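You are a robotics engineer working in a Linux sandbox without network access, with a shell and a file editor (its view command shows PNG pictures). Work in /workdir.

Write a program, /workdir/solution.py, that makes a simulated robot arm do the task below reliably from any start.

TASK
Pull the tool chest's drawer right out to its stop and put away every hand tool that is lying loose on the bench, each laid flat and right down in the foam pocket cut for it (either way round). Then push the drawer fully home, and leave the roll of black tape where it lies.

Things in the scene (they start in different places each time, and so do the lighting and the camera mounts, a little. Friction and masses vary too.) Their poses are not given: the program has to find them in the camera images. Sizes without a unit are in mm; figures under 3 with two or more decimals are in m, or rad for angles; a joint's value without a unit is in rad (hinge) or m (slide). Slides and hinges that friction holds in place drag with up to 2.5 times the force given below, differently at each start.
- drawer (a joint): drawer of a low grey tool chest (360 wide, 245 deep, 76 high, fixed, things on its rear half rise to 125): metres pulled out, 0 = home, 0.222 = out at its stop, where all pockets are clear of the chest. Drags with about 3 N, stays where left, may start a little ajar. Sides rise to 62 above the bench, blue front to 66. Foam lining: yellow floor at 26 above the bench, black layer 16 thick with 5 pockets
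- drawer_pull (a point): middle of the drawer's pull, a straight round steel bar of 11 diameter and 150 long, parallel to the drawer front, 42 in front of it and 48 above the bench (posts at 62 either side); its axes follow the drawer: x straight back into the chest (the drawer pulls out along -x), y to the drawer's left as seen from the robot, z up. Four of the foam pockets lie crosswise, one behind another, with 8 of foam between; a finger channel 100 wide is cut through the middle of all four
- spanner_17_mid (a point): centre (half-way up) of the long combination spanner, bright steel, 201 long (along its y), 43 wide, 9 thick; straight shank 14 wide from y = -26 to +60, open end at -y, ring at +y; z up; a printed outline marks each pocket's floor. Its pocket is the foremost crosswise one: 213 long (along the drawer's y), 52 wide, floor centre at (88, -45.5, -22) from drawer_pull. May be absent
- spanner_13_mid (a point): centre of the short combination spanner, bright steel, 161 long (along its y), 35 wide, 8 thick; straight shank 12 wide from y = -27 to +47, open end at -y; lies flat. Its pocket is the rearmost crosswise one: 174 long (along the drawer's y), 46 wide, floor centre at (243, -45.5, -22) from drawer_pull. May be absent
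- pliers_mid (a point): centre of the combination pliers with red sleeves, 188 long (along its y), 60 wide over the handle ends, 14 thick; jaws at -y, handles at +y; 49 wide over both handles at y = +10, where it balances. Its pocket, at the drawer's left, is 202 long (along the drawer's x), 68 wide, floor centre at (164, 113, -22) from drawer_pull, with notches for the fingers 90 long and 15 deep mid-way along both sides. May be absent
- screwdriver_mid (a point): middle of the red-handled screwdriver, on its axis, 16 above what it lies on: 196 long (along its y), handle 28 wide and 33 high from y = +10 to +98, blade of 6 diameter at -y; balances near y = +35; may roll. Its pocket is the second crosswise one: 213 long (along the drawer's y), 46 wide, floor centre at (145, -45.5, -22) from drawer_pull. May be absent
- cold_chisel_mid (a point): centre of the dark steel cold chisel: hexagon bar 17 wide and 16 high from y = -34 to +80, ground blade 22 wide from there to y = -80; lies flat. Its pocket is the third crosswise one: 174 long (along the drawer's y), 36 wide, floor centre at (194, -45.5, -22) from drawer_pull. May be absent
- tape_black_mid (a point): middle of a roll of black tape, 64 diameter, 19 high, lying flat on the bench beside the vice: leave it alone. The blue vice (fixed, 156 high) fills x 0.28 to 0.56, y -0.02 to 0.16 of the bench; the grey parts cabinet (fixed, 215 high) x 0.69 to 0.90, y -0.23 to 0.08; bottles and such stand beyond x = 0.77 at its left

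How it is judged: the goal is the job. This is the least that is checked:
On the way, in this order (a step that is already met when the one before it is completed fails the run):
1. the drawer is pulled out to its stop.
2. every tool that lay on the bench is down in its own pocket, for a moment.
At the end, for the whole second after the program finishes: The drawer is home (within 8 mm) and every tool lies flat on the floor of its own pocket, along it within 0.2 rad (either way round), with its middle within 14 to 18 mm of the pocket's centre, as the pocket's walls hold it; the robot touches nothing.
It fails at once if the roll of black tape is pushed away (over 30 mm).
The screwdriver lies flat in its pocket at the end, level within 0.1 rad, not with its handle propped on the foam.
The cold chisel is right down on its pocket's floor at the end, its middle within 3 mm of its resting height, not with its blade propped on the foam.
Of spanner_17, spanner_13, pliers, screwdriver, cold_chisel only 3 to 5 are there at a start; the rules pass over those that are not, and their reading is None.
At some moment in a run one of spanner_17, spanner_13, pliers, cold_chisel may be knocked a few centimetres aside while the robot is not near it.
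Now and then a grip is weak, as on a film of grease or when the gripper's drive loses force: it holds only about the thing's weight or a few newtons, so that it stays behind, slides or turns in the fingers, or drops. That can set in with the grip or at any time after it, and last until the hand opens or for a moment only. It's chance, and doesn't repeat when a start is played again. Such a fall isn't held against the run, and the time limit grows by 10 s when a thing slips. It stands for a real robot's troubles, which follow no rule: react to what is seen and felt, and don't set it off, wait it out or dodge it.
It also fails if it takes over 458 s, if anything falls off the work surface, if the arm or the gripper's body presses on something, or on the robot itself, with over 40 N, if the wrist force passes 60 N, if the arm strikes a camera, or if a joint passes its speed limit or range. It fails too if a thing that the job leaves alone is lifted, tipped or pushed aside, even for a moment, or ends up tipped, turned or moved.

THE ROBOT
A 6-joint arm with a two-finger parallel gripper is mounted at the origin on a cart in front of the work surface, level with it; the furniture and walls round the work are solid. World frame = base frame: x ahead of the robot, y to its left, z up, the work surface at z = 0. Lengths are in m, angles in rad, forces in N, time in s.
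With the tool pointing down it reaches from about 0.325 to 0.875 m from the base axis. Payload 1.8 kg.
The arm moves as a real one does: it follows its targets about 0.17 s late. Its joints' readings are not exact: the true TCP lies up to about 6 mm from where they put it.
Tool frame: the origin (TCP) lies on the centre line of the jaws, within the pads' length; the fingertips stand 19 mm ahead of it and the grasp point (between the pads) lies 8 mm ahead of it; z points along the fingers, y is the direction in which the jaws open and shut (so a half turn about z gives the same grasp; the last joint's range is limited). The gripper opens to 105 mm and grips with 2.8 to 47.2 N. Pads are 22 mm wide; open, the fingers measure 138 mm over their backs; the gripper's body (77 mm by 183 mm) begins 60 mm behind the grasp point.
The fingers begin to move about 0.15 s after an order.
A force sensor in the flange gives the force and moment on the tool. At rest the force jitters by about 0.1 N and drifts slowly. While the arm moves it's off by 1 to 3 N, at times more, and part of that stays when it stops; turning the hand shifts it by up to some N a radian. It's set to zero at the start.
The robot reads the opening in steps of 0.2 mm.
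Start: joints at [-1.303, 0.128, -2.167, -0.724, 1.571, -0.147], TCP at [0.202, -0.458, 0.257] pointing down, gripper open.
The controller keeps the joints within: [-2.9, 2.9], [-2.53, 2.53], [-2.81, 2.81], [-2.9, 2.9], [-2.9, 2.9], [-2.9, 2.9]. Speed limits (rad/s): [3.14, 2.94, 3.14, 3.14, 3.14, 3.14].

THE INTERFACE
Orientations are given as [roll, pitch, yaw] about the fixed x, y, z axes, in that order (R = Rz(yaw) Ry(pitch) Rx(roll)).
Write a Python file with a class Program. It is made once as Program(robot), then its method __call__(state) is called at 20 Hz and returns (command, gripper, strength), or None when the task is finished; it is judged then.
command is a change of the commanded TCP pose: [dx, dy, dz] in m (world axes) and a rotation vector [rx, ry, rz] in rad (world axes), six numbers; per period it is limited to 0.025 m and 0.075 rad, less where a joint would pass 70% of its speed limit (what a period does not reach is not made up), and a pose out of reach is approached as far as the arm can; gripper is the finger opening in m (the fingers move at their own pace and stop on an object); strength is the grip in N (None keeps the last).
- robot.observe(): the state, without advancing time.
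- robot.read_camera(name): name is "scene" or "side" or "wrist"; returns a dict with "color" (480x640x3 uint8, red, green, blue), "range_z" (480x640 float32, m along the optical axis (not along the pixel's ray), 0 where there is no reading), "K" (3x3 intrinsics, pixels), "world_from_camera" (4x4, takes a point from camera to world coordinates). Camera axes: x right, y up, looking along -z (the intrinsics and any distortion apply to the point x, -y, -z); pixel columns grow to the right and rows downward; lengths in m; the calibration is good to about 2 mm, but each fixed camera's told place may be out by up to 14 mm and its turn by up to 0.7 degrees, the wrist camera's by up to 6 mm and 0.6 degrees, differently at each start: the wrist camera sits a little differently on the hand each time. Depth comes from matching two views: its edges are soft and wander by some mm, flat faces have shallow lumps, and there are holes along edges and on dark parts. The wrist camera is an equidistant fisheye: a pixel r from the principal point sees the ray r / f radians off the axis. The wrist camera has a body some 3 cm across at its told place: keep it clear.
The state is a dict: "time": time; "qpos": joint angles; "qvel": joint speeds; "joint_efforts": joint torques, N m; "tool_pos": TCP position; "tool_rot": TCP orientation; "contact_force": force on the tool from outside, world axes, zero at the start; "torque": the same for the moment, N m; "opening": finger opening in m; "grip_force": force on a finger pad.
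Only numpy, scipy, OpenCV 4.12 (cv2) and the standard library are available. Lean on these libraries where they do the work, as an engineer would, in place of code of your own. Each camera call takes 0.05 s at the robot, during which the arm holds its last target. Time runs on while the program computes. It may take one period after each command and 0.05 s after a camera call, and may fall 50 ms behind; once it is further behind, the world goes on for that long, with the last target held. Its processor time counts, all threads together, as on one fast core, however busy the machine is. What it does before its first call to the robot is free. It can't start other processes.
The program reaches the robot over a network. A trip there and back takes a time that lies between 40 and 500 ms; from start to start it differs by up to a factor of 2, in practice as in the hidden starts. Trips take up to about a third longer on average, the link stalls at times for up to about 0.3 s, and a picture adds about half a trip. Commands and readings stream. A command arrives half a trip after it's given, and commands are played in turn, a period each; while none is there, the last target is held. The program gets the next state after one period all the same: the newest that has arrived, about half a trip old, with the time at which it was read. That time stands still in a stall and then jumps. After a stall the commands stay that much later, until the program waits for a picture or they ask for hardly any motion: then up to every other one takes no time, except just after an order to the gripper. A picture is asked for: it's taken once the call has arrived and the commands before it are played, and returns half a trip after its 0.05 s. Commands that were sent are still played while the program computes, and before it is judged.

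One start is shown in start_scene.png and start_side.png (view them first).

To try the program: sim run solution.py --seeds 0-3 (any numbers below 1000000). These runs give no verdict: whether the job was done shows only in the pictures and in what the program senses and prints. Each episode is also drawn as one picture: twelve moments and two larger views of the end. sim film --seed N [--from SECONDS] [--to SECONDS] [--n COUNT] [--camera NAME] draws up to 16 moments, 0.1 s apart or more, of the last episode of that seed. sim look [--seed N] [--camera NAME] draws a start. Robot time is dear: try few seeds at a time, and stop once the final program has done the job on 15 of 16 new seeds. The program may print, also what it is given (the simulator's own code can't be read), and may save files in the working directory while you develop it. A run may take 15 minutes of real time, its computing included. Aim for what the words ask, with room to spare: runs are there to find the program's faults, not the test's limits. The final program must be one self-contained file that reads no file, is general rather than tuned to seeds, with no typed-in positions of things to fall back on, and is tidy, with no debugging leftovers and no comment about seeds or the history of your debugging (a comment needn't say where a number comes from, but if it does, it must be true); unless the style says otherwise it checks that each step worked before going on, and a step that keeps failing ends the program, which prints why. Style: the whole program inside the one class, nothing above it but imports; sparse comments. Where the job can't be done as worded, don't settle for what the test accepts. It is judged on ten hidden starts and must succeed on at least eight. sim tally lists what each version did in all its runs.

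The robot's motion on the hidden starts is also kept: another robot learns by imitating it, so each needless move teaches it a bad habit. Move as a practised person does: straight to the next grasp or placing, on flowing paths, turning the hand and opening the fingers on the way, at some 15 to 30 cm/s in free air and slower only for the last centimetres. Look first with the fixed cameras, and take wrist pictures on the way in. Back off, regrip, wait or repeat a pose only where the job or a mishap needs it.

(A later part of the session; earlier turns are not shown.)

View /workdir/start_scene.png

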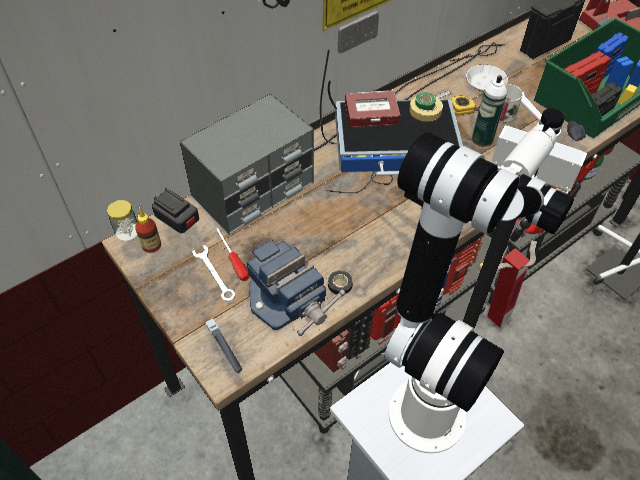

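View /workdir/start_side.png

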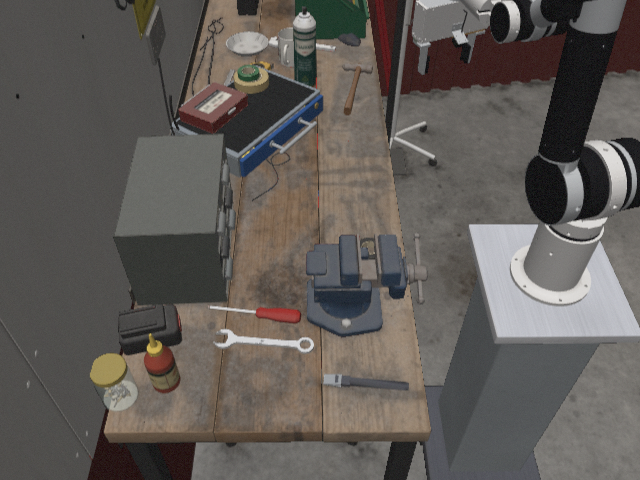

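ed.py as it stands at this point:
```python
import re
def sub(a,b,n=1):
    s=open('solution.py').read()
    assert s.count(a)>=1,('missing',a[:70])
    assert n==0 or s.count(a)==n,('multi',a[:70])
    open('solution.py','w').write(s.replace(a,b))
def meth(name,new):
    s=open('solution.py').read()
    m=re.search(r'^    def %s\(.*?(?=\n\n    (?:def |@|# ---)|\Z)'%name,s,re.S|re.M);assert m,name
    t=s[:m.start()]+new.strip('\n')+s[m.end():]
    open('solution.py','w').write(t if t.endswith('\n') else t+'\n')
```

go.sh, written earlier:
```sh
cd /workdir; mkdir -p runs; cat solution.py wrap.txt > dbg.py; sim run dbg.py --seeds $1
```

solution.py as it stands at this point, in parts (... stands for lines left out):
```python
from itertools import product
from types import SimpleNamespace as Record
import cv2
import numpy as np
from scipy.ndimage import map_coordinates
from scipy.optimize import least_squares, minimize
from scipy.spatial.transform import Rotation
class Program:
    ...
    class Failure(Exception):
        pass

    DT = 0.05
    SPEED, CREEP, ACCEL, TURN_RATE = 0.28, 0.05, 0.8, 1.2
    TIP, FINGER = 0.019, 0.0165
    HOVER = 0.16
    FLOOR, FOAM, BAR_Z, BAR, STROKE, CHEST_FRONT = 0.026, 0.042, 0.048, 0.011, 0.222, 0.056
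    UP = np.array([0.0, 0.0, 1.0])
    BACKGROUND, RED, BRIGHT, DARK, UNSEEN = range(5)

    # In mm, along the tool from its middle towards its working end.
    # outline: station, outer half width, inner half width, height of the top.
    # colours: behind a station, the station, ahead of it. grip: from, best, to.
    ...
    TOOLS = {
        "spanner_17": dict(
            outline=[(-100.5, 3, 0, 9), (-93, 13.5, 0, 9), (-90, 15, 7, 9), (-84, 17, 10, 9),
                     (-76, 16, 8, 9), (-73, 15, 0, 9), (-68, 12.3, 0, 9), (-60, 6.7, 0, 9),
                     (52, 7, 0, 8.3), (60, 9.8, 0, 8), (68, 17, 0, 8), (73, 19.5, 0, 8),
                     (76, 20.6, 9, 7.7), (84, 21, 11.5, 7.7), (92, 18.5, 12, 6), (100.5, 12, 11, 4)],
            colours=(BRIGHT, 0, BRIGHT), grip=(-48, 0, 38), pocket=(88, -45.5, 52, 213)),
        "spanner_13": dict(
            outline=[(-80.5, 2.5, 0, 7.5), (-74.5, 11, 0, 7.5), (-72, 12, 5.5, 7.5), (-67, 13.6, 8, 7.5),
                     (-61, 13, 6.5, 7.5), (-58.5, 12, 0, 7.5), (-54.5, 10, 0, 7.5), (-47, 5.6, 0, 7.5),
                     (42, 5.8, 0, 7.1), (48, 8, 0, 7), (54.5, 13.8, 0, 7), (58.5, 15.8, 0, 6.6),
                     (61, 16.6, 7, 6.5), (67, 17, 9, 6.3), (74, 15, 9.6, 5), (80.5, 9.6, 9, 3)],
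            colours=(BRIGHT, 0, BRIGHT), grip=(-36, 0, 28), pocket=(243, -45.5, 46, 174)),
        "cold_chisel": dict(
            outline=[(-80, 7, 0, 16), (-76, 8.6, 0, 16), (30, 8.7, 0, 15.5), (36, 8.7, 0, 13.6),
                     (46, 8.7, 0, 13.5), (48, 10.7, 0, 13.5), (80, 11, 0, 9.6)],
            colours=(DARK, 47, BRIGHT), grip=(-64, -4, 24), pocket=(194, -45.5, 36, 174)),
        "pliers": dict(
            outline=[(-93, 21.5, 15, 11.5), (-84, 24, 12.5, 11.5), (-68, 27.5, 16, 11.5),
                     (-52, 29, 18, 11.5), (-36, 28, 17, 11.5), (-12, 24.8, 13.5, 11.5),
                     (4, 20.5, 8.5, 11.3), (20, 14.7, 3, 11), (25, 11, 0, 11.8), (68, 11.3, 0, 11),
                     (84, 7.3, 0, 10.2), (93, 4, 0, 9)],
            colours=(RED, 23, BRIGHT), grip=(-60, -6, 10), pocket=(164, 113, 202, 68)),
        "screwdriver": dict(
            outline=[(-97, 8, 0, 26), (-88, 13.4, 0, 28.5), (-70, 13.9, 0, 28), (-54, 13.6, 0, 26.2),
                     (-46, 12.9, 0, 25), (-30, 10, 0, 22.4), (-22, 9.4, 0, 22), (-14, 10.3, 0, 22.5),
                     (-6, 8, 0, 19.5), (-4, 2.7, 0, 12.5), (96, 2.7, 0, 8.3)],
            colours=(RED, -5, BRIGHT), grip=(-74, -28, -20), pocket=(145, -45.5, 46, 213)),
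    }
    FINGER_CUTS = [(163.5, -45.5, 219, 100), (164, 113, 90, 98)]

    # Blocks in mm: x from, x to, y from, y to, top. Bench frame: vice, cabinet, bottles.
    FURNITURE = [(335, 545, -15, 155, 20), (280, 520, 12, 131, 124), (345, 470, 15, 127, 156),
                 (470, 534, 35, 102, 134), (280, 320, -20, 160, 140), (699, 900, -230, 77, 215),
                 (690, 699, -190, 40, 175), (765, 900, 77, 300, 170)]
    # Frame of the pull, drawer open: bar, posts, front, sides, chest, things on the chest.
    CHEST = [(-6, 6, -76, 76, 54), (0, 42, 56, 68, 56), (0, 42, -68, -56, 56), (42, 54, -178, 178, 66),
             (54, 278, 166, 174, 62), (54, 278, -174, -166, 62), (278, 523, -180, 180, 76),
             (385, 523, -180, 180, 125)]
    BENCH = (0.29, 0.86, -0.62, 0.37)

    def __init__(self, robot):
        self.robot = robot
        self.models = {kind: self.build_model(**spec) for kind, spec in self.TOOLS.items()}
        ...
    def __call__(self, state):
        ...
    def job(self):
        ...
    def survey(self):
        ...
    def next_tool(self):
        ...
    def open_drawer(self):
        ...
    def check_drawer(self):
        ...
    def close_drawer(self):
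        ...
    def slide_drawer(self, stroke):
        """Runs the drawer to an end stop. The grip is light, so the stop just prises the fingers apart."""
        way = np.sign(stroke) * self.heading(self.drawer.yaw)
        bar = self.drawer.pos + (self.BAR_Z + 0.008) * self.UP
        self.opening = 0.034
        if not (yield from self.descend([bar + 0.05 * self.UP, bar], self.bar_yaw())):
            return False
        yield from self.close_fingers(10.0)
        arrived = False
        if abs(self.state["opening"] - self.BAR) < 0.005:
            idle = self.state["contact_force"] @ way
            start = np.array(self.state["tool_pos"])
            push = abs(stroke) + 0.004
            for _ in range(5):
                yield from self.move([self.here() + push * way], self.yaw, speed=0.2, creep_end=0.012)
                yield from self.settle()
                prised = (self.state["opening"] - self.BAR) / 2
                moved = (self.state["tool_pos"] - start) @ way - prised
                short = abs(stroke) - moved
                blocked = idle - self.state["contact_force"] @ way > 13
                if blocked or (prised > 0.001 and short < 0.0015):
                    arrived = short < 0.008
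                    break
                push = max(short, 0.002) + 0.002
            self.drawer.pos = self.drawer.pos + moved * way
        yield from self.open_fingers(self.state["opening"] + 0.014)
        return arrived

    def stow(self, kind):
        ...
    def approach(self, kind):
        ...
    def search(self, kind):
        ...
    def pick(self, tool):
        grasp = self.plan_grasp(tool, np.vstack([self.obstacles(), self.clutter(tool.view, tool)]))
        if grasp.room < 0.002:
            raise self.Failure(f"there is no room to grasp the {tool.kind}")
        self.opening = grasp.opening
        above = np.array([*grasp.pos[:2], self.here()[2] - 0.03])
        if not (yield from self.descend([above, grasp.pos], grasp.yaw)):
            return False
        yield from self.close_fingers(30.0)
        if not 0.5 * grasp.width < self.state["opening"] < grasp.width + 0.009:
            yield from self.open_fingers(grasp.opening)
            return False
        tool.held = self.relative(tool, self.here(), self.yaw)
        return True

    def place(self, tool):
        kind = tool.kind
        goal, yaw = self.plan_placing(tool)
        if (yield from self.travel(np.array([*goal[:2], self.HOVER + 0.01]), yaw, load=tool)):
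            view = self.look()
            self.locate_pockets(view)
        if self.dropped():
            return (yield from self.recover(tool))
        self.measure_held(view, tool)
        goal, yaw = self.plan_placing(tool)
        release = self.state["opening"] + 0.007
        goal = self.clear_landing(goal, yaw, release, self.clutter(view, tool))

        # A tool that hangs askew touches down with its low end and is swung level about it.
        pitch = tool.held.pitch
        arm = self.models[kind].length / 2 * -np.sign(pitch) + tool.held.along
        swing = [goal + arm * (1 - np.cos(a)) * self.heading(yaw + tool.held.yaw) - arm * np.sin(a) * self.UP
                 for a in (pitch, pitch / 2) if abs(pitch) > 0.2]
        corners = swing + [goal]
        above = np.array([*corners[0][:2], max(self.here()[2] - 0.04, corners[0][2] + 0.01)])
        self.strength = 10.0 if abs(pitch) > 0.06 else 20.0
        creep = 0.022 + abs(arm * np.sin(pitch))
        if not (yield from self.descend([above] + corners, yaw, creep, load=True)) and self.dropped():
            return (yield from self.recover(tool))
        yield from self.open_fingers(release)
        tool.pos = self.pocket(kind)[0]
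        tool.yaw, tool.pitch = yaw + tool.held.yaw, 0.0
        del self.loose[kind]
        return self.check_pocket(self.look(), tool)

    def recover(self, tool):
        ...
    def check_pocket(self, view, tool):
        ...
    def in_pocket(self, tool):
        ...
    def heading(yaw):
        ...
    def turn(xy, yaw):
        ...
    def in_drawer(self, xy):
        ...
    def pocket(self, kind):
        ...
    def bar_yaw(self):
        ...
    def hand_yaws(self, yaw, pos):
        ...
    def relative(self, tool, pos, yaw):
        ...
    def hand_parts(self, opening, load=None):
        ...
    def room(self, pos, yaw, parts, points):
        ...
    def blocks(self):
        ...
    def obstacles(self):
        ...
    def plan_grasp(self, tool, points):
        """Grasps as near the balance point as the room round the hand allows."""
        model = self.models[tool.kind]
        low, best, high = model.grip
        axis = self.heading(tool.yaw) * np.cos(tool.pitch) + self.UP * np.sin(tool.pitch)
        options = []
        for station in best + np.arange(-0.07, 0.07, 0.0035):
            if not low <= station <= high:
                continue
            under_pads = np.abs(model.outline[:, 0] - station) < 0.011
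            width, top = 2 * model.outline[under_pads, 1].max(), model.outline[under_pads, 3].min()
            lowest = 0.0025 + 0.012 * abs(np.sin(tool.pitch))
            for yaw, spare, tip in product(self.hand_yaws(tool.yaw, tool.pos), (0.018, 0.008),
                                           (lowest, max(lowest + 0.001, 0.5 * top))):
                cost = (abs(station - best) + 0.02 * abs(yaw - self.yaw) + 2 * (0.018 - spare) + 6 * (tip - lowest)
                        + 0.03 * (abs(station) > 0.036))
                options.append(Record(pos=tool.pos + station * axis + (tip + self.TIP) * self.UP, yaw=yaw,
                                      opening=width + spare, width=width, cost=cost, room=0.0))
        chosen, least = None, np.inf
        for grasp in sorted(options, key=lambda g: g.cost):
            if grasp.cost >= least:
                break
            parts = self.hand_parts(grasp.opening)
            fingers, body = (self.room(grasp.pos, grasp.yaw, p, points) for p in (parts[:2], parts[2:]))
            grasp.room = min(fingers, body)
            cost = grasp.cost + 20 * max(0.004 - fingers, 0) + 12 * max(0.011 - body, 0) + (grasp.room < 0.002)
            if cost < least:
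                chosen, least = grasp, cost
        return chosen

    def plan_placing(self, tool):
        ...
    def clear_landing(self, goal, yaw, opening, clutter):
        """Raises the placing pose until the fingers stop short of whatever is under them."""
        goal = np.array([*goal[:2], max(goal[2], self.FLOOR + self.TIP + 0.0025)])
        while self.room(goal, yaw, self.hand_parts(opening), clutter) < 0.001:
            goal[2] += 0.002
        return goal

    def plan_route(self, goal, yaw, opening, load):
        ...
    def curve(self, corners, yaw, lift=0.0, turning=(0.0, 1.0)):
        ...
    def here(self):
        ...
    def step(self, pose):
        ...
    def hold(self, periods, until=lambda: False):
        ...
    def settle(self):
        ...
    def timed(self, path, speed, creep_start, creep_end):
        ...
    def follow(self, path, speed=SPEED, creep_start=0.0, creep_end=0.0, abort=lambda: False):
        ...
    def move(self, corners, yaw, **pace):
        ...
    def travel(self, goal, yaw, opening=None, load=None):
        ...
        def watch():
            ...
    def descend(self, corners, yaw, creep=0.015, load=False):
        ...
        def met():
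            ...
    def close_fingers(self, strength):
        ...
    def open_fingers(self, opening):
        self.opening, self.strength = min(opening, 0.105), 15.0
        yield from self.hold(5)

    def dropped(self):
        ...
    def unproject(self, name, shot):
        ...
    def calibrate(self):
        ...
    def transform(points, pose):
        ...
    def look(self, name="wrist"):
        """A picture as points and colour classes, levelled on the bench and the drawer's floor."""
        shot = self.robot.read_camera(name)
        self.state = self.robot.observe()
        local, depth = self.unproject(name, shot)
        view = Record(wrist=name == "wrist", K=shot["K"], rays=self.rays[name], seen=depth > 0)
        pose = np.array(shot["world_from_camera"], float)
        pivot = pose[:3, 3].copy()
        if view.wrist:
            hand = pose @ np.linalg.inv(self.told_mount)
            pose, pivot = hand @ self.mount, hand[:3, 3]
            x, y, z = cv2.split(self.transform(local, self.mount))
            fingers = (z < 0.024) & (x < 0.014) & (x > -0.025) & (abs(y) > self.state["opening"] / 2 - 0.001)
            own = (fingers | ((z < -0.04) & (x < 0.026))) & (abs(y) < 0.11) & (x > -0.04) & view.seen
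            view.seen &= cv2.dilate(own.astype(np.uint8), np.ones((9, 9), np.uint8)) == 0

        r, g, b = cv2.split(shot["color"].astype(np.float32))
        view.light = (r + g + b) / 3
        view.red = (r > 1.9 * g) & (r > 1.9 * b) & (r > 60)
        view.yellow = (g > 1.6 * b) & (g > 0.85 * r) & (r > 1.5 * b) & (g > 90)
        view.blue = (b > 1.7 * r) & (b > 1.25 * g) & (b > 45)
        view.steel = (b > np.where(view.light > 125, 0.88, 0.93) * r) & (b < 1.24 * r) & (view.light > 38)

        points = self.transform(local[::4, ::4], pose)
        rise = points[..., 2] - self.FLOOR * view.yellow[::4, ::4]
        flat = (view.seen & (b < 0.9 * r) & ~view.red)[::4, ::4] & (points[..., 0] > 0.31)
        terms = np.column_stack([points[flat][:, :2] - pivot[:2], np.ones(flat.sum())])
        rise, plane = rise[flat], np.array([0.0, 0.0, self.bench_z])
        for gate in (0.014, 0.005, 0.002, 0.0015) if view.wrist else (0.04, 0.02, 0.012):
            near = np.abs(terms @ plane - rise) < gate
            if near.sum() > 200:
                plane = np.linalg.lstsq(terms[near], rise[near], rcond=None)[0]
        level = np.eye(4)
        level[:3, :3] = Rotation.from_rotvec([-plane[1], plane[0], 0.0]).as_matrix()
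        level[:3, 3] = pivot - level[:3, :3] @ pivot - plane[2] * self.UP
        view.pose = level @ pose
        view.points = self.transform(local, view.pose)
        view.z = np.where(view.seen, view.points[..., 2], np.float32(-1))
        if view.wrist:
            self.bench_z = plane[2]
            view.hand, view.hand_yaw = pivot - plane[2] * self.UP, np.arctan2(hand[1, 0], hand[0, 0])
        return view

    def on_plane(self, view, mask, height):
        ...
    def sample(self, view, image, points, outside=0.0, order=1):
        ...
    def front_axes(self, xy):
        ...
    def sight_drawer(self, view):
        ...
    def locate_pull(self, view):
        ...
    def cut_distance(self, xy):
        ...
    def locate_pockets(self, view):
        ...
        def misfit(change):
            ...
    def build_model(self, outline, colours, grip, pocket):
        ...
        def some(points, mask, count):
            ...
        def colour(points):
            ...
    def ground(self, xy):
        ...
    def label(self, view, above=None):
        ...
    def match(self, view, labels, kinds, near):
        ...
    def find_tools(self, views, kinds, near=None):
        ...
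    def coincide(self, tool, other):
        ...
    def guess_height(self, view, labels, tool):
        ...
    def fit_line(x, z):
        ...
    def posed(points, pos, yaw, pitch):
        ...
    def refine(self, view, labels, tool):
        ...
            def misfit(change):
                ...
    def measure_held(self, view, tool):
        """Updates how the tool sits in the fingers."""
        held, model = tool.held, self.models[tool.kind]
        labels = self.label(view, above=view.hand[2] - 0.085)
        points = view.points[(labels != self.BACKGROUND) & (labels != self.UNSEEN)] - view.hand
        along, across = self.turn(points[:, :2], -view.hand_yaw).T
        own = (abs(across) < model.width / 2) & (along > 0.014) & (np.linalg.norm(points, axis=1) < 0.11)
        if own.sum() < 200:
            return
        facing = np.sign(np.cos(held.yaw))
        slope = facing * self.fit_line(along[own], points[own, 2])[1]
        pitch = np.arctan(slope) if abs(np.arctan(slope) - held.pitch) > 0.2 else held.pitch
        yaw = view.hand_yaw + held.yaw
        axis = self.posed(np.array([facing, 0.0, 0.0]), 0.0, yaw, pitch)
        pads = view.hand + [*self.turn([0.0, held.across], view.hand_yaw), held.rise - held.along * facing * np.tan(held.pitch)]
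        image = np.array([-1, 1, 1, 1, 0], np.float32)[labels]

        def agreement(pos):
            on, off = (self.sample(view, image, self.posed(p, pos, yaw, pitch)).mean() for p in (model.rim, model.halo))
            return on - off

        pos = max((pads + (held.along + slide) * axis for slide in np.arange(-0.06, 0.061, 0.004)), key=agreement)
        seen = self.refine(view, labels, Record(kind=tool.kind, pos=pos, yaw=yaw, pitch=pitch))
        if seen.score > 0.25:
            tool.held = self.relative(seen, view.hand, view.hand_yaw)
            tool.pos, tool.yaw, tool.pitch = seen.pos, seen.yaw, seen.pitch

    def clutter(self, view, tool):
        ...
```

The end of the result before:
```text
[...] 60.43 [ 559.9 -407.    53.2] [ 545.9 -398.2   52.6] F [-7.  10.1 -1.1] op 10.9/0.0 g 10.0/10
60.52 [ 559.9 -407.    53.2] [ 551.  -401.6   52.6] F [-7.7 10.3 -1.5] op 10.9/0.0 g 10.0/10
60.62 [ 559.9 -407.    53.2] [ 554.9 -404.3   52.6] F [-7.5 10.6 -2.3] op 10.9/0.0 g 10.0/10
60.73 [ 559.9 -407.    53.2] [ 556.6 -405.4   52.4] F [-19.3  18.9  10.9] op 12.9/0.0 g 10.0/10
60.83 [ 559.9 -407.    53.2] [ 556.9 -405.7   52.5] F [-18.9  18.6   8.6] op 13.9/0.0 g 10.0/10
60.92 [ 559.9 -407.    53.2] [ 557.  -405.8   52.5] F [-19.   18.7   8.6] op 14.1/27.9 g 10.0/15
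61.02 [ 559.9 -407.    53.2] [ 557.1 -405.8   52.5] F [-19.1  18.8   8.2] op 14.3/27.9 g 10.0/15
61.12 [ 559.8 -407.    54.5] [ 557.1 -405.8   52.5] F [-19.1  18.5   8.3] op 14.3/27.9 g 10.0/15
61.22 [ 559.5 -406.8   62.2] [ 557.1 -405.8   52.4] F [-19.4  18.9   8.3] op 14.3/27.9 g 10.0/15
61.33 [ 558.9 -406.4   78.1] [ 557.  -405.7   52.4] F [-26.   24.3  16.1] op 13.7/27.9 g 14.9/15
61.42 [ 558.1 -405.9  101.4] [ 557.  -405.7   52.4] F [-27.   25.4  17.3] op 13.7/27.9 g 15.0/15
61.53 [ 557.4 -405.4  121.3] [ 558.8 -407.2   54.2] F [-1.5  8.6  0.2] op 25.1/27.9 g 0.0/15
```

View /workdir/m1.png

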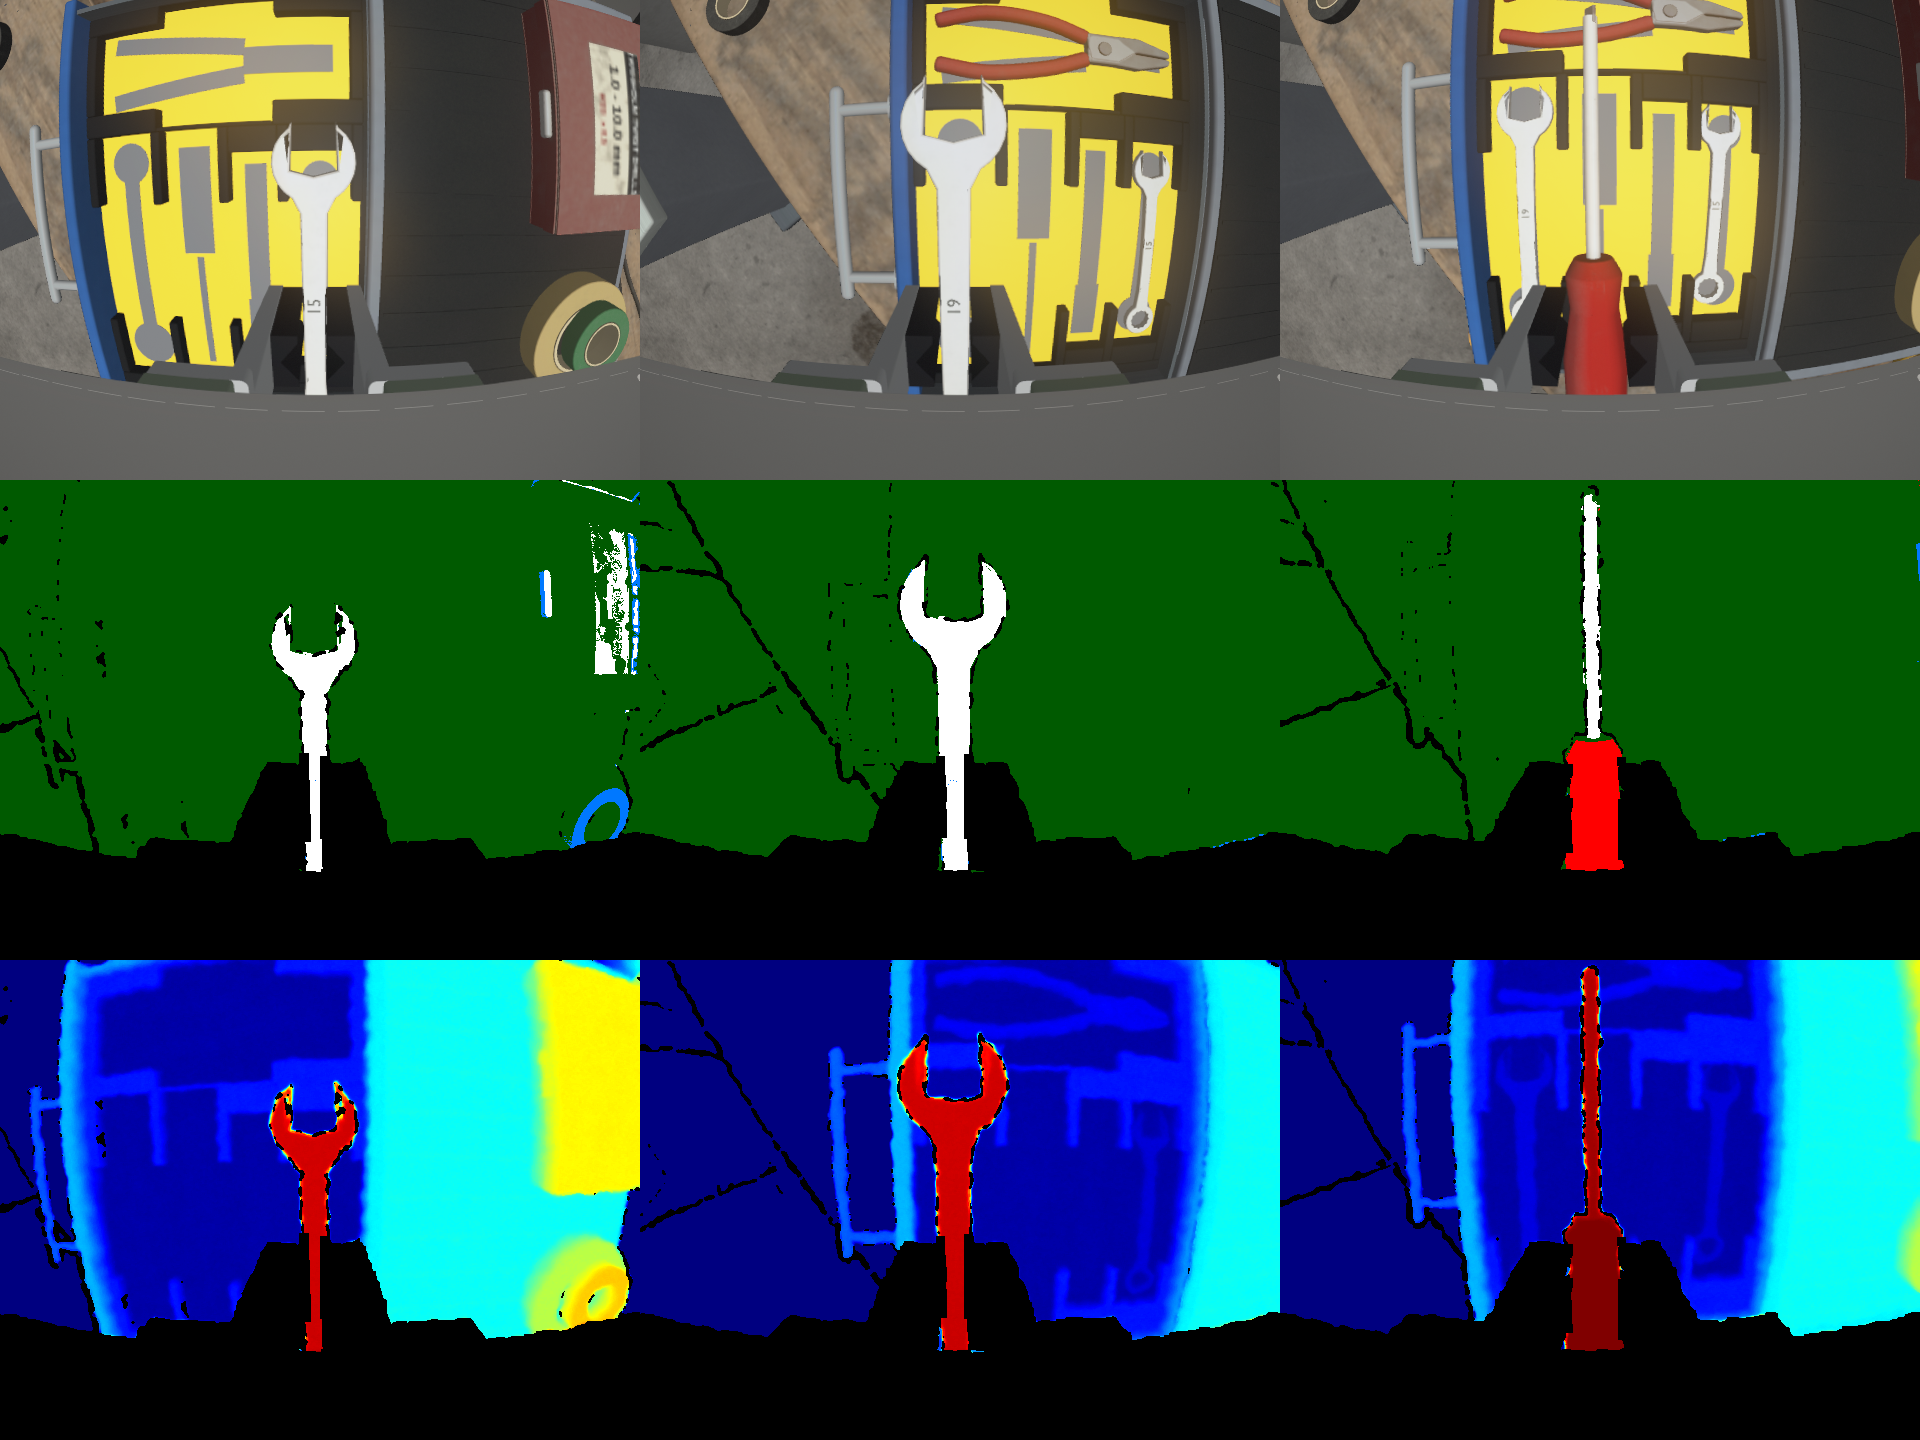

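```bash
cd /workdir; cat > e.py <<'E'
from ed import *
sub('0.222, 0.056','0.222, 0.053')
sub('''(54, 278, 166, 174, 62), (54, 278, -174, -166, 62), (278, 523,''','''(54, 276, 166, 177, 62), (54, 276, -177, -166, 62), (276, 523,''')
sub('grip=(-60, -6, 10)','grip=(-60, -4, 56)')
sub('lowest = 0.0025 + 0.012','lowest = 0.0015 + 0.012')
sub('self.FLOOR + self.TIP + 0.0025','self.FLOOR + self.TIP + 0.002')
sub('yield from self.close_fingers(30.0)','yield from self.close_fingers(40.0)')
sub('''        self.strength = 10.0 if abs(pitch) > 0.06 else 20.0
''','')
sub('self.opening, self.strength = min(opening, 0.105), 15.0','self.opening = min(opening, 0.105)')
sub('(r > 1.9 * g) & (r > 1.9 * b) & (r > 60)','(r > 1.7 * g) & (r > 1.8 * b) & (g < 1.35 * b) & (r > 50)')
sub('(g > 1.6 * b) & (g > 0.85 * r) & (r > 1.5 * b) & (g > 90)','(g > 1.75 * b) & (g > 0.78 * r) & (r > 1.6 * b) & (g > 90)')
sub('np.where(view.light > 125, 0.88, 0.93)','np.where(view.light > 125, 0.82 if view.wrist else 0.88, 0.93)')
sub('''            start = np.array(self.state["tool_pos"])
''','''            start = np.array(self.state["tool_pos"])
            if stroke < 0:
                self.pos = start.copy()
''')
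sub('''            self.drawer.pos = self.drawer.pos + moved * way
        yield from self.open_fingers(self.state["opening"] + 0.014)
        return arrived''','''            self.drawer.pos = self.drawer.pos + moved * way
        self.opening = max(self.state["opening"] + 0.012, 0.03)
        yield from self.move([np.array([*self.state["tool_pos"][:2], self.here()[2]])], self.yaw)
        yield from self.hold(3)
        return arrived''')
sub('''            tool.held = self.relative(seen, view.hand, view.hand_yaw)
''','''            # The pads centre the tool, so only its free end tells how it is turned.
            end = self.turn((seen.pos + 0.07 * facing * self.heading(seen.yaw) - view.hand)[:2], -view.hand_yaw)
            held = tool.held = self.relative(seen, view.hand, view.hand_yaw)
            if end[0] > 0.03:
                held.across = held.along * end[1] / end[0]
                held.yaw = np.arctan(end[1] / end[0]) + (np.pi if facing < 0 else 0.0)
''')
E
python3 e.py; sed -i "s/s.opening \* 1000 - 14/s.state['opening'] * 1000/" wrap.txt; sh go.sh 2-5
```

```text
seed 2: ran (64.21 s, 1.7 s of it while the program computed)
  peaks (forces smoothed over 0.04 s; joint_speed as a share of its limit): {'wrist_N': 23.31, 'joint_speed': 0.39}
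  printed:
    /workdir/runs/20171_288
    1.4 #3 found pliers(625 178 0.0 y0.034 p0.000 s0.65) spanner_17(407 277 0.0 y0.039 p0.000 s0.64) spanner_13(580 -83 0.0 y0.039 p0.000 s0.62) screwdriver(640 275 0.0 y-0.064 p0.000 s0.60)
    4.7 #4 pull [ 540.5 -409.6] d [-3.8  3.3] -0.694 ajar 17.6
    9.6 #4 slide -204.4 moved 205.9 open 17.1 True
    12.1 #5 found spanner_13(593 -90 -0.3 y0.045 p0.012 s0.79)
    14.2 #5 pick True st 0 room 14 w 11.5 op 10.7 tip 1.4 bz -3.9
    17.1 #6 held d along 0.3 across -0.0 rise 0.4 yaw -0.004 pitch -0.001 op 10.7 drawer -0.2 1.6 -0.004
    19.3 #7 check spanner_13 ok al -0.5 ac 0.4 z -0.1 yaw 0.006 p 0.004 s 0.69
    23.2 #8 found pliers(637 172 0.5 y0.053 p0.000 s0.73)
    25.3 #8 pick True st -4 room 37 w 50.3 op 47.4 tip 2.0 bz -4.3
    28.6 #9 held d along -0.3 across -0.0 rise 0.2 yaw -0.004 pitch -0.030 op 47.4 drawer -0.1 -1.7 0.002
    30.7 #10 check pliers ok al -0.6 ac -0.3 z 0.6 yaw 0.008 p -0.002 s 0.58
    30.7 #10 route len 0.72 top 0.23 lift 0.058 cpu 0.04
    34.6 #11 found spanner_17(418 270 -0.2 y0.043 p0.010 s0.64)
    36.7 #11 pick True st 0 room 46 w 13.8 op 13.9 tip 1.5 bz -3.3
    36.7 #11 route len 0.81 top 0.23 lift 0.035 cpu 0.06
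    40.8 #12 held d along 0.0 across -0.0 rise 0.3 yaw -0.006 pitch 0.000 op 13.9 drawer 0.7 1.2 -0.000
    42.8 #13 check spanner_17 ok al -0.9 ac -0.2 z -0.1 yaw 0.002 p 0.007 s 0.62
    46.9 #14 found screwdriver(651 269 0.5 y-0.059 p0.008 s0.67)
    48.9 #14 pick True st -28 room 50 w 23.1 op 24.9 tip 1.8 bz -4.5
    53.1 #15 held d along 0.1 across 0.1 rise 0.8 yaw 0.005 pitch 0.008 op 24.9 drawer -0.4 0.7 -0.004
    55.2 #16 check screwdriver ok al 0.5 ac 0.4 z 1.0 yaw 0.006 p 0.012 s 0.68
    57.2 #17 check spanner_13 ok al -1.4 ac -1.4 z -0.6 yaw -0.014 p 0.009 s 0.40
    57.2 #17 check pliers ok al -1.0 ac -0.3 z 0.4 yaw 0.005 p 0.000 s 0.64
    57.2 #17 check spanner_17 ok al -1.5 ac -1.5 z -0.1 yaw 0.001 p 0.008 s 0.55
    57.2 #17 check screwdriver ok al 1.6 ac 0.4 z 0.2 yaw 0.001 p 0.004 s 0.44
    61.6 #17 slide 222.0 moved 222.2 open 16.9 True
    62.8 #18 pull [ 553.7 -420.8] d [1.4 3.5] -0.693 ajar -0.1
    Put away: spanner_13, pliers, spanner_17, screwdriver.
seed 3: ran (56.54 s, 2.24 s of it while the program computed)
  peaks (forces smoothed over 0.04 s; joint_speed as a share of its limit): {'wrist_N': 41.54, 'joint_speed': 0.37}
  printed:
    /workdir/runs/20171_481
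    1.0 #3 found cold_chisel(431 282 0.0 y0.016 p0.000 s0.75) spanner_13(663 271 0.0 y0.025 p0.000 s0.63) screwdriver(592 -75 0.0 y0.050 p0.000 s0.57) pliers(634 102 0.0 y0.003 p0.000 s0.55)
    4.4 #4 pull [ 547.2 -421.3] d [  7.3 -11. ] -0.64 ajar 2.3
    9.2 #4 slide -219.7 moved 220.7 open 12.1 True
    12.2 #5 found pliers(638 93 0.5 y0.038 p0.002 s0.73)
    14.1 #5 pick True st -35 room 12 w 57.2 op 57.7 tip 1.9 bz -3.5
    14.1 #5 route len 0.61 top 0.26 lift 0.204 cpu 0.06
    16.7 #5 DROPPED pliers [ 0.576 -0.076  0.256]
    18.3 #6 found
    18.3 #6 SEARCH pliers
    18.8 #7 found screwdriver(594 -14 0.8 y-0.064 p0.007 s0.67) pliers(596 -187 0.4 y-0.348 p0.003 s0.60)
    20.3 #8 found pliers(594 -186 0.6 y-0.332 p0.003 s0.62)
    22.2 #8 pick True st 10 room 4 w 43.4 op 39.2 tip 2.1 bz -3.5
    24.1 #9 held d along -0.5 across 0.3 rise -2.5 yaw -0.031 pitch 0.517 op 38.2 drawer 0.3 -0.2 -0.000
    24.1 #9 landing raised 2.5
    26.8 #10 check pliers ok al -0.1 ac -2.1 z 0.7 yaw 0.024 p -0.004 s 0.50
    30.4 #11 found spanner_13(657 261 -0.2 y0.026 p0.011 s0.75)
    32.4 #11 pick True st 0 room 24 w 11.5 op 10.7 tip 1.5 bz -4.1
    36.4 #12 held d along 1.0 across -0.0 rise -0.3 yaw -0.003 pitch -0.004 op 10.7 drawer 0.1 0.6 0.001
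    38.4 #13 check spanner_13 ok al -2.3 ac 0.8 z -0.1 yaw -0.002 p 0.007 s 0.70
    38.4 #13 route len 0.87 top 0.23 lift 0.056 cpu 0.04
    42.7 #14 found cold_chisel(404 352 0.2 y0.476 p0.004 s0.69)
    44.0 #15 found cold_chisel(400 351 0.3 y0.472 p0.007 s0.82)
    45.9 #15 pick True st -4 room 50 w 17.4 op 16.7 tip 1.9 bz -2.9
    45.9 #15 route len 0.93 top 0.23 lift 0.034 cpu 0.05
    50.1 #16 held d along 3.1 across -0.0 rise -0.6 yaw -0.004 pitch -0.006 op 16.7 drawer 0.0 0.1 0.000
    52.1 #17 check cold_chisel ok al -2.9 ac 0.3 z 0.3 yaw -0.005 p 0.006 s 0.79
    55.0 #18 found screwdriver(594 -14 0.7 y-0.068 p0.007 s0.72)
    Stopped: there is no room to grasp the screwdriver
seed 4: ran (52.88 s, 1.39 s of it while the program computed)
  peaks (forces smoothed over 0.04 s; joint_speed as a share of its limit): {'wrist_N': 26.93, 'joint_speed': 0.4}
  printed:
    /workdir/runs/20170_485
    1.3 #3 found pliers(656 262 0.0 y0.093 p0.000 s0.65) spanner_17(580 -87 0.0 y0.015 p0.000 s0.64) cold_chisel(645 80 0.0 y-0.002 p0.000 s0.60)
    4.8 #4 pull [ 554.8 -403. ] d [-4.2 23.7] -0.697 ajar 17.9
    9.6 #4 slide -204.1 moved 205.2 open 15.3 True
    12.0 #5 found spanner_17(590 -96 -0.2 y0.010 p0.009 s0.77)
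    14.1 #5 pick True st 0 room 17 w 13.8 op 13.9 tip 1.4 bz -3.2
    14.1 #5 route len 0.54 top 0.25 lift 0.205 cpu 0.03
    17.4 #6 held d along -0.4 across 0.0 rise -0.3 yaw -0.005 pitch 0.003 op 13.9 drawer 0.9 0.0 0.000
    19.4 #7 check spanner_17 ok al -0.5 ac 1.2 z -0.2 yaw 0.002 p 0.011 s 0.64
    22.7 #8 found cold_chisel(642 93 0.3 y-0.002 p0.006 s0.86)
    24.7 #8 pick True st -35 room 9 w 17.3 op 16.7 tip 1.6 bz -3.4
    24.7 #8 route len 0.86 top 0.31 lift 0.264 cpu 0.04
    29.0 #9 held d along -0.0 across -0.2 rise -0.8 yaw -0.006 pitch -0.004 op 16.7 drawer 0.0 -0.2 -0.000
    31.1 #10 check cold_chisel ok al -0.5 ac 1.2 z 0.3 yaw -0.006 p 0.004 s 0.50
    35.3 #11 found pliers(665 255 0.5 y0.118 p0.002 s0.60)
    37.5 #11 pick True st -4 room 20 w 50.3 op 47.2 tip 2.0 bz -4.0
    41.0 #12 held d along 1.0 across -0.1 rise -0.7 yaw -0.015 pitch -0.030 op 47.2 drawer -0.1 -0.2 -0.001
    43.1 #13 check pliers ok al -1.8 ac -1.3 z 0.6 yaw 0.014 p -0.001 s 0.47
    46.0 #14 check spanner_17 ok al -1.0 ac -0.7 z -0.5 yaw 0.005 p 0.010 s 0.52
    46.0 #14 check cold_chisel ok al 3.2 ac -3.7 z -0.2 yaw -0.006 p 0.002 s 0.31
    46.0 #14 check pliers ok al -0.8 ac 0.6 z 0.3 yaw -0.005 p 0.004 s 0.49
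    50.3 #14 slide 222.0 moved 222.4 open 13.1 True
    51.4 #15 pull [ 568.8 -414.3] d [2.9 4.1] -0.697 ajar -0.3
    Put away: spanner_17, cold_chisel, pliers.
seed 5: ran (52.13 s, 1.2 s of it while the program computed)
  peaks (forces smoothed over 0.04 s; joint_speed as a share of its limit): {'wrist_N': 22.29, 'joint_speed': 0.39}
  printed:
    /workdir/runs/20171_369
    1.2 #3 found pliers(434 276 0.0 y-0.005 p0.000 s0.66) spanner_13(629 88 0.0 y0.117 p0.000 s0.58) spanner_17(646 181 0.0 y0.124 p0.000 s0.58)
    4.4 #4 pull [ 565.5 -403.5] d [12.7 13. ] -0.673 ajar 1.6
    8.5 #4 slide -220.4 moved 220.6 open 10.9 True
    11.4 #5 found spanner_13(633 92 -0.0 y0.117 p0.010 s0.80) spanner_17(638 172 -0.1 y0.111 p0.010 s0.57)
    13.5 #5 pick True st -28 room 12 w 11.3 op 10.9 tip 1.3 bz -4.8
    13.5 #5 route len 0.76 top 0.26 lift 0.035 cpu 0.06
    17.4 #6 held d along 0.2 across -0.0 rise 0.5 yaw -0.002 pitch -0.005 op 10.9 drawer -1.8 -4.3 -0.007
    17.4 #6 landing raised 2.0
    19.5 #7 check spanner_13 ok al 0.1 ac 0.4 z 0.0 yaw 0.007 p 0.006 s 0.72
    23.3 #8 found spanner_17(638 171 -0.0 y0.121 p0.008 s0.69)
    25.3 #8 pick True st 0 room 29 w 13.8 op 13.9 tip 1.6 bz -5.2
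    29.0 #9 held d along 0.3 across -0.0 rise 1.0 yaw -0.003 pitch -0.001 op 13.9 drawer 0.7 -1.4 0.005
    31.0 #10 check spanner_17 ok al 0.0 ac 1.1 z 0.1 yaw -0.003 p 0.007 s 0.60
    31.0 #10 route len 0.75 top 0.23 lift 0.059 cpu 0.03
    35.0 #11 found pliers(423 268 0.6 y0.019 p0.003 s0.41)
    36.9 #11 pick True st -4 room 45 w 50.3 op 48.6 tip 2.2 bz -4.1
    36.9 #11 route len 0.71 top 0.23 lift 0.034 cpu 0.08
    40.5 #12 held d along 3.1 across -0.2 rise 0.9 yaw -0.028 pitch -0.023 op 48.6 drawer -1.2 -1.4 0.000
    40.5 #12 landing raised 2.0
    42.5 #13 check pliers ok al -1.0 ac -0.7 z 0.7 yaw 0.005 p -0.002 s 0.51
    45.4 #14 check spanner_13 ok al 0.1 ac 0.3 z -0.4 yaw -0.033 p 0.001 s 0.35
    45.4 #14 check spanner_17 ok al -0.5 ac -0.3 z -0.1 yaw 0.004 p 0.010 s 0.47
    45.4 #14 check pliers ok al -2.5 ac -0.7 z 0.7 yaw 0.005 p 0.004 s 0.58
    49.6 #14 slide 222.0 moved 220.2 open 21.1 True
    50.7 #15 pull [ 566.1 -405. ] d [1.8 4.7] -0.678 ajar -0.8
    Put away: spanner_13, spanner_17, pliers.
seed 2 drawn, picture: /workdir/pics/film_20_2.png
seed 3 drawn, picture: /workdir/pics/film_20_3.png
seed 4 drawn, picture: /workdir/pics/film_20_4.png
seed 5 drawn, picture: /workdir/pics/film_20_5.png
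4 run
```

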